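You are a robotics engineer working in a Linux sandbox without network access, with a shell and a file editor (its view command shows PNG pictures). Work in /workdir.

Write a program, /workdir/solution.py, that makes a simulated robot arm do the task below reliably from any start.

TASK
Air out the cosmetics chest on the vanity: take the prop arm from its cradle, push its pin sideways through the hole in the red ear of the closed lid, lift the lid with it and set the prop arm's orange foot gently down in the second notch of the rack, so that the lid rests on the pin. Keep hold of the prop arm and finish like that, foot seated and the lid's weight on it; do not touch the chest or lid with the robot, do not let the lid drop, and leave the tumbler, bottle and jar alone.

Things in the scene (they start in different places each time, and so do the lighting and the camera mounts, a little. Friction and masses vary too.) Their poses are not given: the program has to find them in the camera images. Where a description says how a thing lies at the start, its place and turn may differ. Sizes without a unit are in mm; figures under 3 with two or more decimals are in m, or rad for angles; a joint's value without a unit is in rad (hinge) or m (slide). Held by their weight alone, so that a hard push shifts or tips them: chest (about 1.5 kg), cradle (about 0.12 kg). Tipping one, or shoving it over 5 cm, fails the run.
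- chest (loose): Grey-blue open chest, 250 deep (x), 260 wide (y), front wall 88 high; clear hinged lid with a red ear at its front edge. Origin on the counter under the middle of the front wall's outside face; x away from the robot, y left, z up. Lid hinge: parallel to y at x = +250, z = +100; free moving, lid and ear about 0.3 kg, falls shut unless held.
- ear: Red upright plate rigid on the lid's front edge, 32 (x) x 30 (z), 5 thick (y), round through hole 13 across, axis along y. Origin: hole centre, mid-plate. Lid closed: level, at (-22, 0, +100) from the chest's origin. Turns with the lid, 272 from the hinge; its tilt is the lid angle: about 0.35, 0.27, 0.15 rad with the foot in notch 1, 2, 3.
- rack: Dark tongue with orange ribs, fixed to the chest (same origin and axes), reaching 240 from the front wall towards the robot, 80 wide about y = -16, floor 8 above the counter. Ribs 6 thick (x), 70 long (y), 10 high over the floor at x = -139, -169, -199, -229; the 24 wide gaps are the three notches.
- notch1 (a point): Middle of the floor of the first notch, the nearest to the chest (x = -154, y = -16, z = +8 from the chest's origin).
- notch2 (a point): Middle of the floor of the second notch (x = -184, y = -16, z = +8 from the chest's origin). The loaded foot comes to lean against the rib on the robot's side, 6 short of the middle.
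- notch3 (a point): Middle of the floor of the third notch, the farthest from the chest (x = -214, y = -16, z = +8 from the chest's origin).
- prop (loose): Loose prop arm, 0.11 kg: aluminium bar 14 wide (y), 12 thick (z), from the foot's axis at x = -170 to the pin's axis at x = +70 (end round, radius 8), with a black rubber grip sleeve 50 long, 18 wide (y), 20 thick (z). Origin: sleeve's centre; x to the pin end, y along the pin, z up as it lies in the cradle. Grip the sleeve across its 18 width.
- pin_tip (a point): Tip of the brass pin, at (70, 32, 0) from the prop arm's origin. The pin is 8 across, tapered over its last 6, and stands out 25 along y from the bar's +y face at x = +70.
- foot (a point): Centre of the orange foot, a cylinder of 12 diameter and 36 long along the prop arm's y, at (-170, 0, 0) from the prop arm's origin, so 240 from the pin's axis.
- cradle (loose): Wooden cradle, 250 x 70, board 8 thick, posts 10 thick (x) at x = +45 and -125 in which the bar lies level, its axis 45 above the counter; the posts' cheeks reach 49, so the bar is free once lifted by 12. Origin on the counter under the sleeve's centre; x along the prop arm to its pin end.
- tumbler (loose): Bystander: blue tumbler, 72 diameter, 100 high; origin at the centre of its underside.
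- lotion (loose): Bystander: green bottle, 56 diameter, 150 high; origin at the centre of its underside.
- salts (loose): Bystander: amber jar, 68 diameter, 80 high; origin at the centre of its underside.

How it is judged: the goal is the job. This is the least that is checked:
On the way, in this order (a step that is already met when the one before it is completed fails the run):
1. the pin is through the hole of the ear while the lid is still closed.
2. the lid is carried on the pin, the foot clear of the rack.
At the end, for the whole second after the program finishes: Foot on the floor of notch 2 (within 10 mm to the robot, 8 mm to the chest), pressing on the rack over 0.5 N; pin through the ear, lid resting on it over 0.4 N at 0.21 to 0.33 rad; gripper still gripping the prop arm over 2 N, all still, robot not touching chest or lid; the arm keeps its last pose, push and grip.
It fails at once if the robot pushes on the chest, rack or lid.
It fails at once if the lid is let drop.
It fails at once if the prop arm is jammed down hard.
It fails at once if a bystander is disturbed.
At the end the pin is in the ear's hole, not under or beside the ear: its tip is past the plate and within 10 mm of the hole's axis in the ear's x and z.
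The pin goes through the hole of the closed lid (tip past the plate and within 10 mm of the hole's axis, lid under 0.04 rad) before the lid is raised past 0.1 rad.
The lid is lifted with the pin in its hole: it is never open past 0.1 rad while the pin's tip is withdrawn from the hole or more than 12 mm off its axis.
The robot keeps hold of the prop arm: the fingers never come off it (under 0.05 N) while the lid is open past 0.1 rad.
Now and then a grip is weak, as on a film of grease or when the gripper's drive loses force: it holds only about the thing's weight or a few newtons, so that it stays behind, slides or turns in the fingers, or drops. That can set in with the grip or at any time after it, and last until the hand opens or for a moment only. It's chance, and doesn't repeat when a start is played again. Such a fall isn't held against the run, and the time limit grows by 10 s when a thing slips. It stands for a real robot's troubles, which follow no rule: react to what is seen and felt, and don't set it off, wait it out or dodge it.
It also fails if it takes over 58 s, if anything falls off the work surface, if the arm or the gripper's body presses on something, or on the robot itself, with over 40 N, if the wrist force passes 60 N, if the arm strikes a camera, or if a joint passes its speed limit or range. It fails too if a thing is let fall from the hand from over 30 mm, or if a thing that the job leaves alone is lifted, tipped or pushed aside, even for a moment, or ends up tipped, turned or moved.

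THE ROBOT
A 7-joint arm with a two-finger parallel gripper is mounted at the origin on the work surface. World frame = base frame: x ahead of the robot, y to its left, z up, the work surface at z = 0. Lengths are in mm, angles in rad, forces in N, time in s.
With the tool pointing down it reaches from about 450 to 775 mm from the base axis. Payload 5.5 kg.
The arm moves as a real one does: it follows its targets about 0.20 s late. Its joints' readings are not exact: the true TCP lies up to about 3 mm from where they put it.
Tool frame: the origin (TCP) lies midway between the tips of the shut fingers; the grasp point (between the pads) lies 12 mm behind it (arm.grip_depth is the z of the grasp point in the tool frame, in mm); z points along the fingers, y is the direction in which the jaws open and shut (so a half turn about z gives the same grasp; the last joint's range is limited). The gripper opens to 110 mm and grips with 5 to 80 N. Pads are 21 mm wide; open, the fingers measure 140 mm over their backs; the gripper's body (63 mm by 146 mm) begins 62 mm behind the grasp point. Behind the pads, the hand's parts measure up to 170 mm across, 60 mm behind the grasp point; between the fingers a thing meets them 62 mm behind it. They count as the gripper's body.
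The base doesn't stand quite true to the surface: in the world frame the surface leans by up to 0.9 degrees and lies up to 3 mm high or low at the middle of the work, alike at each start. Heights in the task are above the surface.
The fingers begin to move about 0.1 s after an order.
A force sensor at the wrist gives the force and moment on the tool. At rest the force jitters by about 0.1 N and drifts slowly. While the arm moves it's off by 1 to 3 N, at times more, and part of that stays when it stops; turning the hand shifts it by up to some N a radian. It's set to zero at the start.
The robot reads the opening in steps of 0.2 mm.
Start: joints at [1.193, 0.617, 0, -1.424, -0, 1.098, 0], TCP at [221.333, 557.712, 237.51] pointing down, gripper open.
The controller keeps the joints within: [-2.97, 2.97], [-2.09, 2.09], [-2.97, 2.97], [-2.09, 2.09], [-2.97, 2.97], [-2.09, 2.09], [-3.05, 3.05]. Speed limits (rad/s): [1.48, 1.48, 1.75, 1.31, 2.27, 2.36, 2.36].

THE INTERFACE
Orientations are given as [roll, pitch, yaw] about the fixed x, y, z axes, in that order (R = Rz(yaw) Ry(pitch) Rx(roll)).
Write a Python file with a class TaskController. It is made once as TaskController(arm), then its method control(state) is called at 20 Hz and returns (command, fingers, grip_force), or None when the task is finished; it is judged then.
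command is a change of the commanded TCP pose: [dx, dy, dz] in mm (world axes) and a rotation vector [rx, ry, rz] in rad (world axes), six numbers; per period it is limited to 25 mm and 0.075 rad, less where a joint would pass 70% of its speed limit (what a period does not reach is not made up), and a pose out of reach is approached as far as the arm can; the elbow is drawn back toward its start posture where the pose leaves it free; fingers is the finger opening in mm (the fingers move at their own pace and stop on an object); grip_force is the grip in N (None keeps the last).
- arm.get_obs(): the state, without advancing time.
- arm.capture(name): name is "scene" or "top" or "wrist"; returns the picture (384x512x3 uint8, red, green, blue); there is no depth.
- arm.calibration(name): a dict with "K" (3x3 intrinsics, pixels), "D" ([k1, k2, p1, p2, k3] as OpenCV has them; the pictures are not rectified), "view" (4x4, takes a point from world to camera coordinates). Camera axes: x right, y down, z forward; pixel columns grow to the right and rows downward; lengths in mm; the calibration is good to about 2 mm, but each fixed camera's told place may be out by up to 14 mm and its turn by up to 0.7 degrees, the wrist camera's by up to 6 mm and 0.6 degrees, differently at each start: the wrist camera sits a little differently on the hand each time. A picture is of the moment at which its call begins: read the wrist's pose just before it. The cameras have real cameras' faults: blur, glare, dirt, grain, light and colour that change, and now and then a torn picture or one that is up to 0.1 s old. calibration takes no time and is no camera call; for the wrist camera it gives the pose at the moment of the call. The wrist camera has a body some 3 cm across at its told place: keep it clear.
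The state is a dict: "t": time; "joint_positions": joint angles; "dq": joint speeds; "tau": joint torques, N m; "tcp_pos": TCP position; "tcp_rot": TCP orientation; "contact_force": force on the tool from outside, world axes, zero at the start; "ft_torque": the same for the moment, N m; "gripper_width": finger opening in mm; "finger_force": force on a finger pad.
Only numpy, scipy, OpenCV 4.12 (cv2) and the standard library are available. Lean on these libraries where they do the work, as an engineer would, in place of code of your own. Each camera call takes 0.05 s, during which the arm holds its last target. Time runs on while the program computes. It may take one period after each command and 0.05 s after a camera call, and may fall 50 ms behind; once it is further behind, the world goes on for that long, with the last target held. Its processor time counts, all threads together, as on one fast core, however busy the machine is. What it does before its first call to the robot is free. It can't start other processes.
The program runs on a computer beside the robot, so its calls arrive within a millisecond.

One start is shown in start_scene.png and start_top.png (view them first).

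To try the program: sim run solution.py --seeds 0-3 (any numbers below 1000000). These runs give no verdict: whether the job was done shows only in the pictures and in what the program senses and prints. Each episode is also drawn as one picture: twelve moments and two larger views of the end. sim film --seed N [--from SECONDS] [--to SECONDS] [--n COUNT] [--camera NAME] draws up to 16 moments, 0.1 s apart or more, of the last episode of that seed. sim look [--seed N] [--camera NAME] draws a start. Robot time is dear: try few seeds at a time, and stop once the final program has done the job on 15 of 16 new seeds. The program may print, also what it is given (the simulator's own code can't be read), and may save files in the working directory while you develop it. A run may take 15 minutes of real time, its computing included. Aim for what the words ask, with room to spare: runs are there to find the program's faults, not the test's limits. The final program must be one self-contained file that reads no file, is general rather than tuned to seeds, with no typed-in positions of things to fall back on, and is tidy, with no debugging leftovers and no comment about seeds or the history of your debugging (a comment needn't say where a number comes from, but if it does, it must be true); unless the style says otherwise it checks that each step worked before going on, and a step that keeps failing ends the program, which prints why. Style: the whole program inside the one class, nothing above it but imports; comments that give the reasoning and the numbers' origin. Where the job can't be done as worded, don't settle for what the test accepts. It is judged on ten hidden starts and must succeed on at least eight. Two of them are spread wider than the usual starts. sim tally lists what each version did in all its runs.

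View /workdir/start_scene.png

View /workdir/start_top.png

```bash
cd /workdir; ls -la; sim --help; sim run --help; sim look --help; sim film --help; nproc; python3 -c "import matplotlib; print('mpl')"
```

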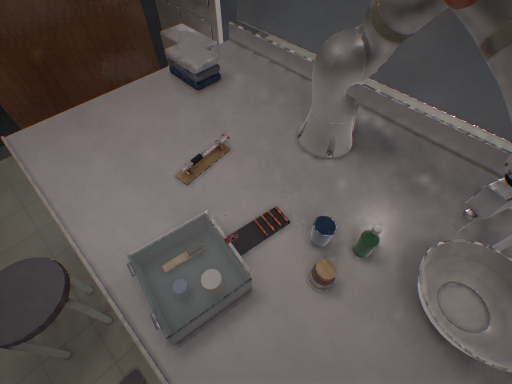

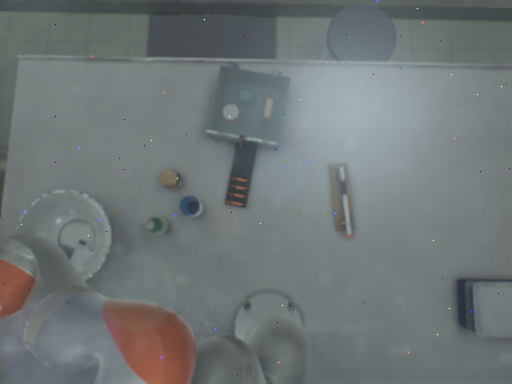

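```text
total 400
drwxr-xr-x  3 agent agent   4096 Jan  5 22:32 .
drwxr-xr-x 23 root  root    4096 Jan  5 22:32 ..
drwxr-xr-x  2 agent agent   4096 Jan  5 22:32 pics
-rw-r--r--  1 agent agent 240752 Jan  1  1970 start_scene.png
-rw-r--r--  1 agent agent 152399 Jan  1  1970 start_top.png
usage: sim [-h] {run,look,film,tally} ...

positional arguments:
  {run,look,film,tally}

options:
  -h, --help            show this help message and exit
usage: sim run [-h] [--seeds SEEDS] [--film] program

positional arguments:
  program

options:
  -h, --help     show this help message and exit
  --seeds SEEDS
  --film
usage: sim look [-h] [--seed SEED] [--camera CAMERA]

options:
  -h, --help       show this help message and exit
  --seed SEED
  --camera CAMERA
usage: sim film [-h] [--seed SEED] [--from START] [--to STOP] [--n N]
                [--camera CAMERA]

options:
  -h, --help       show this help message and exit
  --seed SEED
  --from START
  --to STOP
  --n N
  --camera CAMERA
4
Traceback (most recent call last):
  File "<string>", line 1, in <module>
    import matplotlib; print('mpl')
    ^^^^^^^^^^^^^^^^^
ModuleNotFoundError: No module named 'matplotlib'
```

```bash
cd /workdir; for s in 0 1 2 3 4 5 6 7; do sim look --seed $s --camera top; done; sim look --seed 0 --camera wrist; ls pics; sim tally
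```

```text
picture: /workdir/pics/look_1.png
picture: /workdir/pics/look_2.png
picture: /workdir/pics/look_3.png
picture: /workdir/pics/look_4.png
picture: /workdir/pics/look_5.png
picture: /workdir/pics/look_6.png
picture: /workdir/pics/look_7.png
picture: /workdir/pics/look_8.png
picture: /workdir/pics/look_9.png
look_1.png
look_2.png
look_3.png
look_4.png
look_5.png
look_6.png
look_7.png
look_8.png
look_9.png
no runs yet
```

```bash
cd /workdir; python3 -c "
import cv2,numpy as np
I=[cv2.imread(f'pics/look_{i}.png') for i in range(1,10)]
print([i.shape for i in I])
cv2.imwrite('m.png',np.vstack([np.hstack(I[k*3:k*3+3]) for k in range(3)]))"
```

View /workdir/m.png

```text
[(384, 512, 3), (384, 512, 3), (384, 512, 3), (384, 512, 3), (384, 512, 3), (384, 512, 3), (384, 512, 3), (384, 512, 3), (384, 512, 3)]
```

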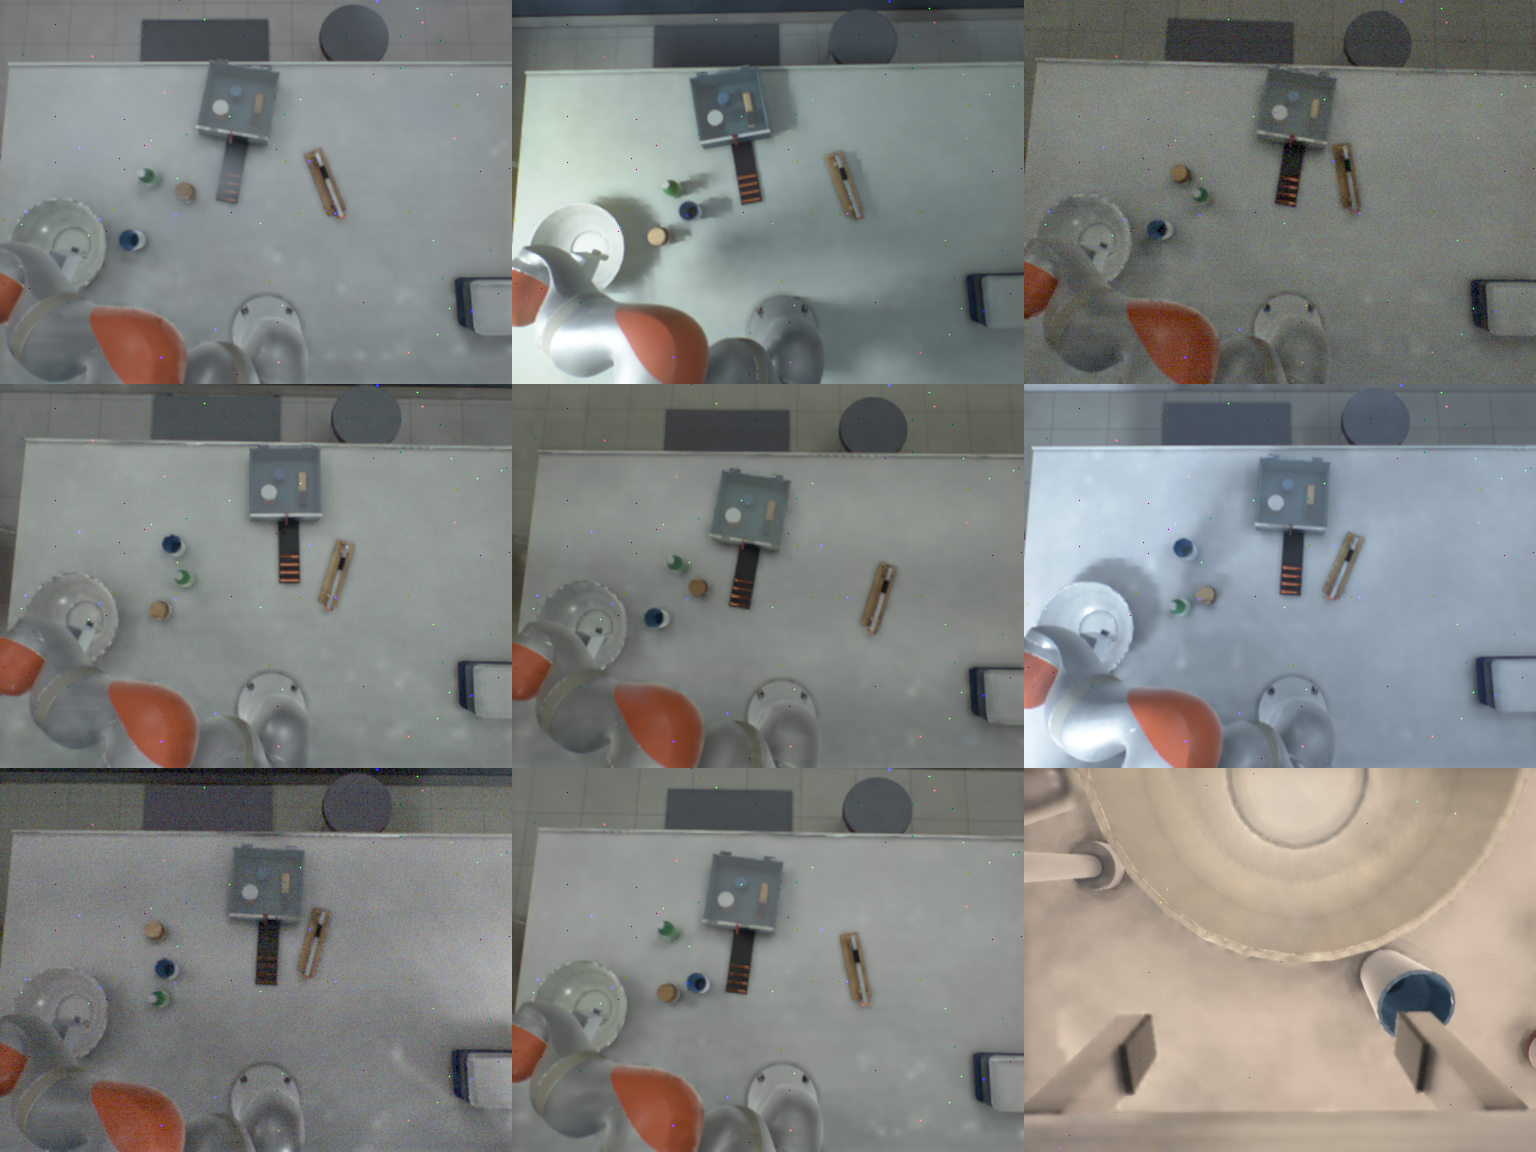

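```bash
cd /workdir; mkdir -p d; cat > probe.py <<'E'
import numpy as np, cv2, pickle, os
from scipy.spatial.transform import Rotation as Rot
class TaskController:
    def __init__(s,arm):
        s.arm=arm
    def control(s,st):
        np.set_printoptions(precision=4,suppress=True)
        print(st, s.arm.grip_depth, os.getcwd())
        T=np.eye(4);T[:3,:3]=Rot.from_euler('xyz',st['tcp_rot']).as_matrix();T[:3,3]=st['tcp_pos']
        for n in('scene','top','wrist'):
            c=s.arm.calibration(n);print(n,c);print(np.linalg.inv(c['view']))
        print(np.linalg.inv(T)@np.linalg.inv(c['view']))
        return None
E
sim run probe.py --seeds 0
```

```text
seed 0: ran (1.3 s)
  peaks (forces smoothed over 0.04 s; joint_speed as a share of its limit): {'wrist_N': 0.03, 'joint_speed': 0.0}
  printed:
    {'t': 0.0, 'joint_positions': array([ 1.193 ,  0.6173,  0.    , -1.4244,  0.    ,  1.0983,  0.    ]), 'dq': array([-0.0026, -0.0011, -0.0023,  0.    ,  0.0012,  0.0041,  0.0005]), 'tau': array([  0.2319, -60.3713,  -0.3482,  24.6889,  -0.6168,   0.0048,
             0.0599]), 'tcp_pos': array([221.3336, 557.7147, 237.5112]), 'tcp_rot': array([ 3.1416,  0.0016, -1.9486]), 'contact_force': array([0., 0., 0.]), 'ft_torque': array([-0.0024, -0.0016, -0.0036]), 'finger_force': 0.0, 'gripper_width': 110.44800000000001} -12.5 /workdir
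    scene {'K': array([[265.7422,   0.    , 255.5   ],
           [  0.    , 265.7422, 191.5   ],
           [  0.    ,   0.    ,   1.    ]]), 'D': array([ 0.001 , -0.0002,  0.    ,  0.    ,  0.    ]), 'view': array([[  -0.7119,    0.7022,    0.0111,  295.9116],
           [   0.5888,    0.6055,   -0.5354, -265.7401],
           [  -0.3827,   -0.3747,   -0.8445, 1189.6693],
           [   0.    ,    0.    ,    0.    ,    1.    ]])}
    [[ -0.7119   0.5888  -0.3827 822.3864]
     [  0.7022   0.6055  -0.3747 398.838 ]
     [  0.0111  -0.5354  -0.8445 859.1295]
     [  0.       0.       0.       1.    ]]
    top {'K': array([[340.856,   0.   , 255.568],
           [  0.   , 340.856, 191.656],
           [  0.   ,   0.   ,   1.   ]]), 'D': array([0., 0., 0., 0., 0.]), 'view': array([[  -0.013 ,   -0.9999,   -0.0023,   43.6773],
           [  -0.9906,    0.0132,   -0.1364,  497.9855],
           [   0.1364,    0.0005,   -0.9907, 1202.7283],
           [   0.    ,    0.    ,    0.    ,    1.    ]])}
    [[  -0.013    -0.9906    0.1364  329.8211]
     [  -0.9999    0.0132    0.0005   36.5206]
     [  -0.0023   -0.1364   -0.9907 1259.4987]
     [   0.        0.        0.        1.    ]]
    wrist {'K': array([[336.0213,   0.    , 255.5   ],
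           [  0.    , 334.9653, 191.5   ],
           [  0.    ,   0.    ,   1.    ]]), 'D': array([-0.0592,  0.055 ,  0.    ,  0.    ,  0.    ]), 'view': array([[  0.9297,  -0.3684,  -0.0001,  -3.3807],
           [ -0.3533,  -0.8918,   0.2827, 538.6602],
           [ -0.1043,  -0.2628,  -0.9592, 550.6779],
           [  0.    ,   0.    ,   0.    ,   1.    ]])}
    [[  0.9297  -0.3533  -0.1043 250.878 ]
     [ -0.3684  -0.8918  -0.2628 623.8087]
     [ -0.0001   0.2827  -0.9592 375.946 ]
     [  0.       0.       0.       1.    ]]
    [[  -0.0005    0.9588    0.2842  -72.5528]
     [  -1.       -0.0006   -0.       -3.0802]
     [   0.0001   -0.2842    0.9588 -138.3187]
     [   0.        0.        0.        1.    ]]
1 run
```

```bash
cd /workdir; cat > coarse.py <<'E'
import numpy as np, cv2, time
def project(cal,P):
    V=cal['view'];c=P@V[:3,:3].T+V[:3,3]
    x=c[...,:2]/c[...,2:];r2=(x*x).sum(-1,keepdims=True);D=cal['D'];K=cal['K']
    x=x*(1+D[0]*r2+D[1]*r2*r2)
    return x*[K[0,0],K[1,1]]+K[:2,2]
def coarse(img,cal):
    px=4.;xs=np.arange(150,1150,px);ys=np.arange(-700,700,px)
    P=np.stack([*np.meshgrid(xs,ys),np.full((len(ys),len(xs)),15.)],-1)
    uv=project(cal,P).astype(np.float32)
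    img=cv2.medianBlur(img,3)
    m=cv2.remap(img,uv,None,cv2.INTER_LINEAR,borderMode=cv2.BORDER_REPLICATE)
    bg=cv2.medianBlur(m,91)
    L=np.log((m+8.)/(bg+8.)).astype(np.float32)
    dark=np.clip(-L.mean(2),-.1,.5)*2; warm=np.clip(L[...,0]-L[...,2],-.1,.4)*2.5
    return dark,warm
if __name__=='__main__':
    cal={'K':np.array([[340.856,0,255.568],[0,340.856,191.656],[0,0,1]]),'D':np.zeros(5),'view':np.array([[-0.013,-0.9999,-0.0023,43.6773],[-0.9906,0.0132,-0.1364,497.9855],[0.1364,0.0005,-0.9907,1202.7283],[0,0,0,1]])}
    o=[]
    for i in range(1,9):
        d,w=coarse(cv2.imread(f'pics/look_{i}.png')[...,::-1].copy(),cal);o.append(np.vstack([d,w]))
    cv2.imwrite('m.png',np.clip(np.hstack(o)*200+50,0,255))
E
python3 coarse.py
```

View /workdir/m.png

```text
[ WARN:0@0.204] global loadsave.cpp:1063 imwrite_ Unsupported depth image for selected encoder is fallbacked to CV_8U.
```

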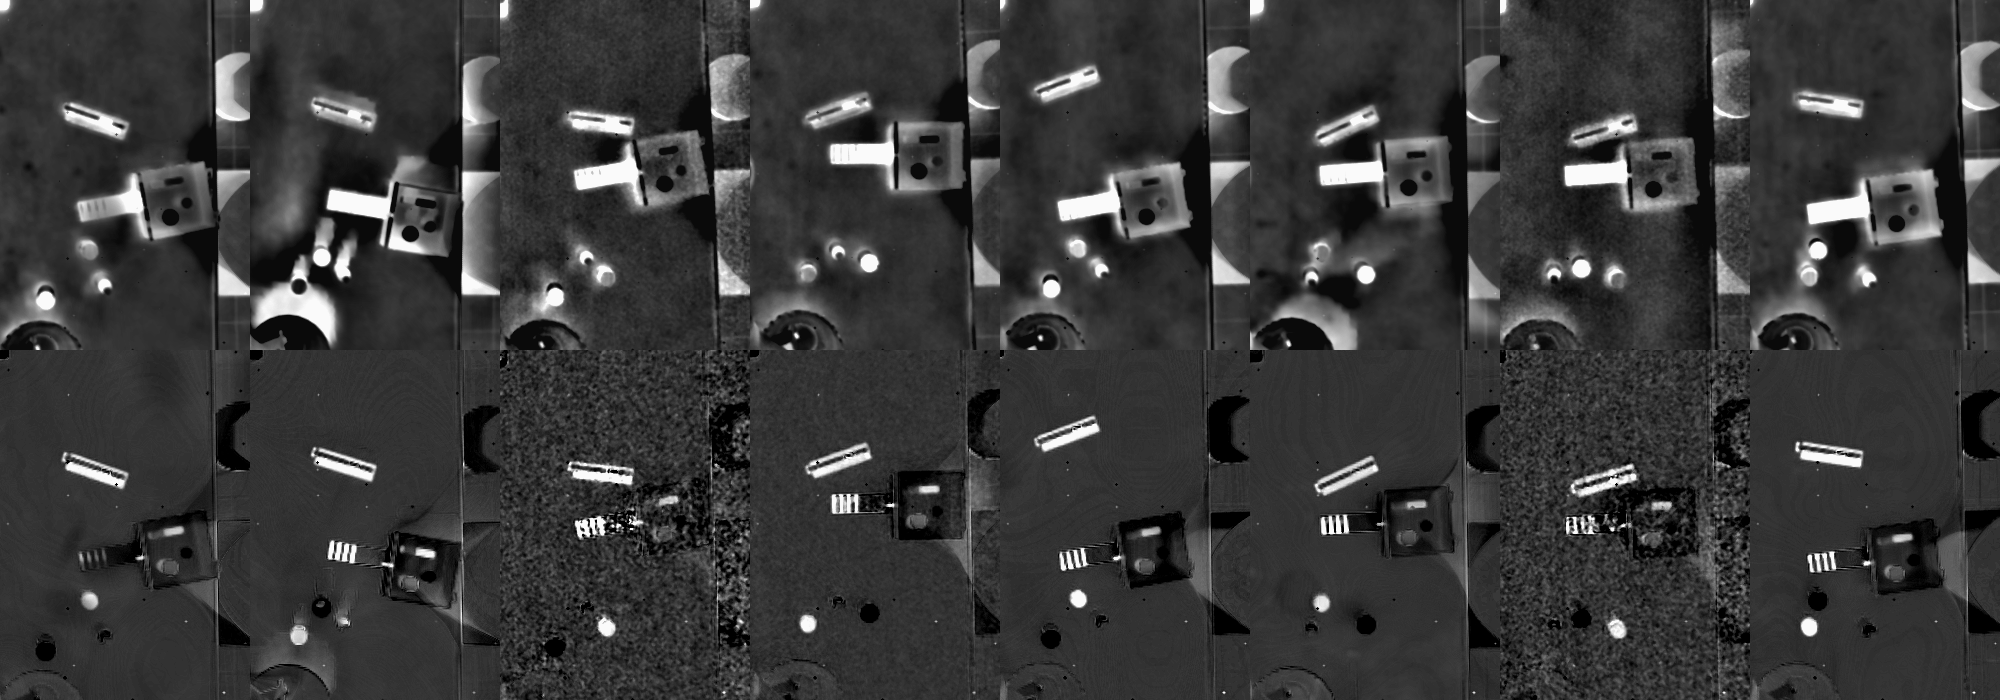

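```bash
cd /workdir; cat > probe.py <<'E'
import numpy as np, cv2, pickle, os, time
from scipy.spatial.transform import Rotation as Rot
def project(cal,P):
    V=cal['view'];c=P@V[:3,:3].T+V[:3,3]
    x=c[...,:2]/c[...,2:];r2=(x*x).sum(-1,keepdims=True);D=cal['D'];K=cal['K']
    x=x*(1+D[0]*r2+D[1]*r2*r2)
    return x*[K[0,0],K[1,1]]+K[:2,2]
def pose(p=(0,0,0),r=(0,0,0)):
    T=np.eye(4);T[:3,:3]=Rot.from_rotvec(r).as_matrix();T[:3,3]=p;return T
def coarse(img,cal):
    px=5.;xs=np.arange(150,1050,px);ys=np.arange(-700,700,px)
    P=np.stack([*np.meshgrid(xs,ys),np.full((len(ys),len(xs)),12.)],-1)
    uv=project(cal,P).astype(np.float32)
    img=cv2.medianBlur(img,3)
    m=cv2.remap(img,uv,None,cv2.INTER_LINEAR,borderMode=cv2.BORDER_REPLICATE)
    bg=cv2.medianBlur(m,75)
    L=np.log((m+8.)/(bg+8.)).astype(np.float32)
    F=np.dstack([np.clip(-L.mean(2),-.1,.5)*2,np.clip(L[...,0]-L[...,2],-.1,.4)*2.5])
    out=[]
    g=np.arange(-34,35)*px;X,Y=np.meshgrid(g,g)
    for boxes in ([(-145,150,-70,70,0,0),(-120,120,-40,40,1,0),(-112,-16,-35,35,1,.7),(120,150,-70,70,.4,0)],[(-150,150,-60,60,0,0),(-125,125,-35,35,.6,1)]):
        best=(-9,)
        for a in np.radians(np.arange(-90,90,5)):
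            x=X*np.cos(a)+Y*np.sin(a);y=-X*np.sin(a)+Y*np.cos(a)
            T=np.zeros(X.shape+(2,),np.float32);M=np.zeros(X.shape,bool)
            for b in boxes:
                k=(x>b[0])&(x<b[1])&(y>b[2])&(y<b[3]);T[k]=b[4:];M|=k
            T[M]-=T[M].mean(0);Mf=M.astype(np.float32)
            num=sum(cv2.filter2D(F[...,c],-1,T[...,c]) for c in (0,1))
            var=cv2.filter2D((F*F).sum(2),-1,Mf)-(cv2.filter2D(F,-1,Mf)**2).sum(2)/M.sum()
            s=num/np.sqrt((var+.02*M.sum())*(T*T).sum())
            i,j=np.unravel_index(s.argmax(),s.shape)
            best=max(best,(s[i,j],xs[j],ys[i],a))
        out.append(best)
    return out
DOWN=pose(r=(0,np.pi,0))
class TaskController:
    def __init__(s,arm):
        s.arm=arm;s.g=s.job();s.w=50;s.f=60;s.log=[]
    def tcp(s):
        st=s.arm.get_obs();T=np.eye(4);T[:3,:3]=Rot.from_euler('xyz',st['tcp_rot']).as_matrix();T[:3,3]=st['tcp_pos'];return T
    def control(s,st):
        s.st=st
        c=next(s.g,None)
        if c is None: return None
        s.log.append((st,s.cmd.copy()))
        return c,s.w,s.f
    def move(s,G,v=250,w=.7,hold=10):
        d=G[:3,3]-s.cmd[:3,3];r=Rot.from_matrix(G[:3,:3]@s.cmd[:3,:3].T).as_rotvec()
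        n=int(max(np.linalg.norm(d)/v,np.linalg.norm(r)/w,.3)*1.5*20)+1
        u=np.linspace(0,1,n+1);u=np.diff(u*u*(3-2*u))
        for k in u:
            s.cmd[:3,3]+=d*k;s.cmd[:3,:3]=Rot.from_rotvec(r*k).as_matrix()@s.cmd[:3,:3]
            yield np.r_[d,r]*k
        for k in range(hold): yield np.zeros(6)
        T=s.tcp();print(round(s.st['t'],2),(T-G)[:3,3],Rot.from_matrix(G[:3,:3]@T[:3,:3].T).as_rotvec(),s.st['contact_force'],s.st['ft_torque'],s.st['gripper_width'],s.st['finger_force'],s.st['joint_positions'])
    def shot(s,name):
        T=s.tcp();c=s.arm.calibration('wrist');s.shots.append(dict(name=name,T=T,cal=c,img=s.arm.capture('wrist')))
    def job(s):
        np.set_printoptions(precision=3,suppress=True,linewidth=250)
        s.cmd=s.tcp();s.shots=[]
        r,c=coarse(s.arm.capture('top'),s.arm.calibration('top'));print(r,c)
        C=pose((r[1],r[2],0),(0,0,r[3]))@pose((120,16,0));P=pose((c[1],c[2],45),(0,0,c[3]))@pose((40,0,0))
        for n,G in [('c0',C@pose((-70,60,170))@DOWN),('c1',C@pose((-190,-16,130))@DOWN),('c2',C@pose((-70,-70,140))@DOWN),('p0',P@pose((-60,0,170))@DOWN),('p1',P@pose((0,50,80))@DOWN),('p2',P@pose((0,0,40))@DOWN)]:
            yield from s.move(G);s.shot(n)
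        pickle.dump((s.shots,s.log,C,P),open(f'd/p_{int(r[1])}_{int(r[2])}.pkl','wb'))
E
python3 -c "
from probe import *
cal={'K':np.array([[340.856,0,255.568],[0,340.856,191.656],[0,0,1]]),'D':np.zeros(5),'view':np.array([[-0.013,-0.9999,-0.0023,43.6773],[-0.9906,0.0132,-0.1364,497.9855],[0.1364,0.0005,-0.9907,1202.7283],[0,0,0,1]])}
for i in range(1,9):
    t=time.process_time();print(np.round(coarse(cv2.imread(f'pics/look_{i}.png')[...,::-1].copy(),cal),2).tolist(),time.process_time()-t)
"; sim run probe.py --seeds 0-2; ls d
```

```text
[[0.6, 525.0, 355.0, 1.22], [0.68, 540.0, -215.0, 0.35]] 1.203756592
[[0.82, 575.0, 115.0, 0.17], [0.66, 530.0, -245.0, 0.26]] 1.093556869
[[0.71, 565.0, 0.0, -0.17], [0.7, 555.0, -210.0, 0.09]] 1.0908464640000002
[[0.76, 590.0, -85.0, -0.09], [0.7, 505.0, -260.0, -0.35]] 1.0893365419999999
[[0.77, 500.0, 125.0, -0.17], [0.72, 420.0, -365.0, -0.35]] 1.0595792989999993
[[0.8, 550.0, -10.0, -0.09], [0.69, 530.0, -195.0, -0.44]] 1.1036755459999998
[[0.76, 525.0, -5.0, -0.09], [0.66, 570.0, -180.0, -0.26]] 1.0572675919999996
[[0.76, 495.0, 140.0, -0.17], [0.71, 475.0, -285.0, 0.17]] 1.0976535579999993
seed 0: ran (14.02 s, 0.97 s of it while the program computed)
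  peaks (forces smoothed over 0.04 s; joint_speed as a share of its limit): {'wrist_N': 1.78, 'joint_speed': 0.67}
  printed:
    (np.float64(0.5969478661264457), np.float64(525.0), np.float64(355.0), np.float64(1.2217304763960306)) (np.float64(0.6794325486453465), np.float64(540.0), np.float64(-215.0), np.float64(0.3490658503988659))
    3.27 [-0.069  0.032  0.016] [ 0. -0.  0.] [ 0.08   0.109 -0.102] [ 0.003  0.001 -0.012] 50.076 0.0 [ 0.748  0.774 -0.016 -1.34   0.013  1.028 -0.492]
    4.72 [-0.021  0.12   0.036] [ 0. -0.  0.] [-0.152  0.085  0.034] [0.005 0.013 0.003] 50.076 0.0 [ 0.534  0.719 -0.014 -1.567  0.013  0.855 -0.707]
    6.07 [-0.969 -1.058 -0.12 ] [0. 0. 0.] [-0.05   0.17   0.022] [-0.002 -0.    -0.   ] 50.076 0.0 [ 0.578  0.965 -0.009 -1.06   0.008  1.116 -0.652]
    10.32 [-0.881 -0.889 -0.109] [ 0. -0. -0.] [ 1.315 -0.923 -0.02 ] [-0.017 -0.043  0.015] 50.076 0.0 [-0.305  0.578 -0.141 -1.562  0.091  1.008 -0.821]
    11.62 [-0.939 -1.011  0.012] [-0. -0. -0.] [ 1.224 -0.862 -0.032] [-0.023 -0.037  0.02 ] 50.076 0.0 [-0.22   0.732 -0.073 -1.561  0.065  0.851 -0.667]
    12.67 [-0.935 -0.815 -0.009] [ 0. -0.  0.] [ 1.296 -0.878  0.024] [-0.033 -0.033  0.022] 50.076 0.0 [-0.306  0.849 -0.048 -1.46   0.049  0.833 -0.719]
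seed 1: ran (13.85 s, 0.95 s of it while the program computed)
  peaks (forces smoothed over 0.04 s; joint_speed as a share of its limit): {'wrist_N': 1.82, 'joint_speed': 0.56}
  printed:
    (np.float64(0.8172585644425379), np.float64(565.0), np.float64(140.0), np.float64(0.17453292519943295)) (np.float64(0.6528245444541037), np.float64(510.0), np.float64(-225.0), np.float64(0.2617993877991494))
    4.6 [-0.038  0.028  0.   ] [ 0. -0. -0.] [-1.285 -0.103 -0.098] [ 0.001  0.011 -0.   ] 50.076 0.0 [ 0.444  0.79  -0.145 -1.32   0.119  1.041  0.106]
    6.05 [0.106 0.086 0.041] [ 0. -0.  0.] [-1.319 -0.074  0.121] [0.004 0.016 0.007] 50.076 0.0 [ 0.321  0.607 -0.09  -1.784  0.075  0.754  0.018]
    7.4 [-0.146  0.038 -0.017] [0. 0. 0.] [-1.289 -0.219  0.033] [0.003 0.005 0.004] 50.076 0.0 [ 0.188  0.804 -0.057 -1.375  0.05   0.964 -0.055]
    10.15 [ 0.024  0.058 -0.014] [ 0. -0.  0.] [-1.154 -0.148  0.025] [0.009 0.015 0.003] 50.076 0.0 [-0.408  0.527 -0.042 -1.641  0.025  0.975 -0.72 ]
    11.45 [-0.072 -0.112  0.115] [-0. -0.  0.] [-1.042 -0.316  0.025] [-0.007  0.008  0.008] 50.076 0.0 [-0.29   0.696 -0.016 -1.629  0.014  0.817 -0.574]
    12.5 [-0.039  0.114  0.094] [-0. -0.  0.] [-1.204 -0.1    0.199] [-0.005  0.018  0.001] 50.076 0.0 [-0.366  0.81  -0.011 -1.539  0.011  0.792 -0.642]
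seed 2: ran (13.42 s, 0.82 s of it while the program computed)
  peaks (forces smoothed over 0.04 s; joint_speed as a share of its limit): {'wrist_N': 1.81, 'joint_speed': 0.57}
  printed:
    (np.float64(0.6975006552413521), np.float64(570.0), np.float64(0.0), np.float64(-0.17453292519943295)) (np.float64(0.6774957375230185), np.float64(575.0), np.float64(-215.0), np.float64(0.17453292519943295))
    5.28 [-0.029  0.023 -0.004] [ 0. -0. -0.] [-0.563 -0.347  0.071] [ 0.002  0.009 -0.002] 50.076 0.0 [ 0.212  0.781 -0.176 -1.341  0.144  1.033  0.186]
    6.72 [0.129 0.043 0.038] [ 0. -0.  0.] [-0.574 -0.209 -0.031] [ 0.009  0.004 -0.002] 50.076 0.0 [ 0.109  0.589 -0.109 -1.818  0.09   0.739  0.126]
    8.07 [-0.126  0.084 -0.021] [0. 0. 0.] [-0.584 -0.31   0.154] [ 0.014 -0.005  0.003] 50.076 0.0 [-0.055  0.769 -0.07  -1.442  0.061  0.933  0.032]
    9.72 [ 0.043  0.094 -0.048] [0. 0. 0.] [-0.37  -0.458  0.012] [-0.002  0.014  0.007] 50.076 0.0 [-0.38   0.637  0.008 -1.455 -0.005  1.05  -0.545]
    11.03 [-0.067 -0.074  0.111] [-0. -0. -0.] [-0.373 -0.517  0.11 ] [0.013 0.011 0.015] 50.076 0.0 [-0.262  0.815  0.009 -1.397 -0.008  0.929 -0.426]
    12.07 [-0.027  0.117  0.091] [-0. -0.  0.] [-0.257 -0.342  0.013] [0.017 0.006 0.005] 50.076 0.0 [-0.33   0.918  0.006 -1.317 -0.006  0.907 -0.497]
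seed 0 drawn, picture: /workdir/pics/film_4_0.png
seed 1 drawn, picture: /workdir/pics/film_4_1.png
seed 2 drawn, picture: /workdir/pics/film_4_2.png
3 run
p_525_355.pkl
p_565_140.pkl
p_570_0.pkl
```

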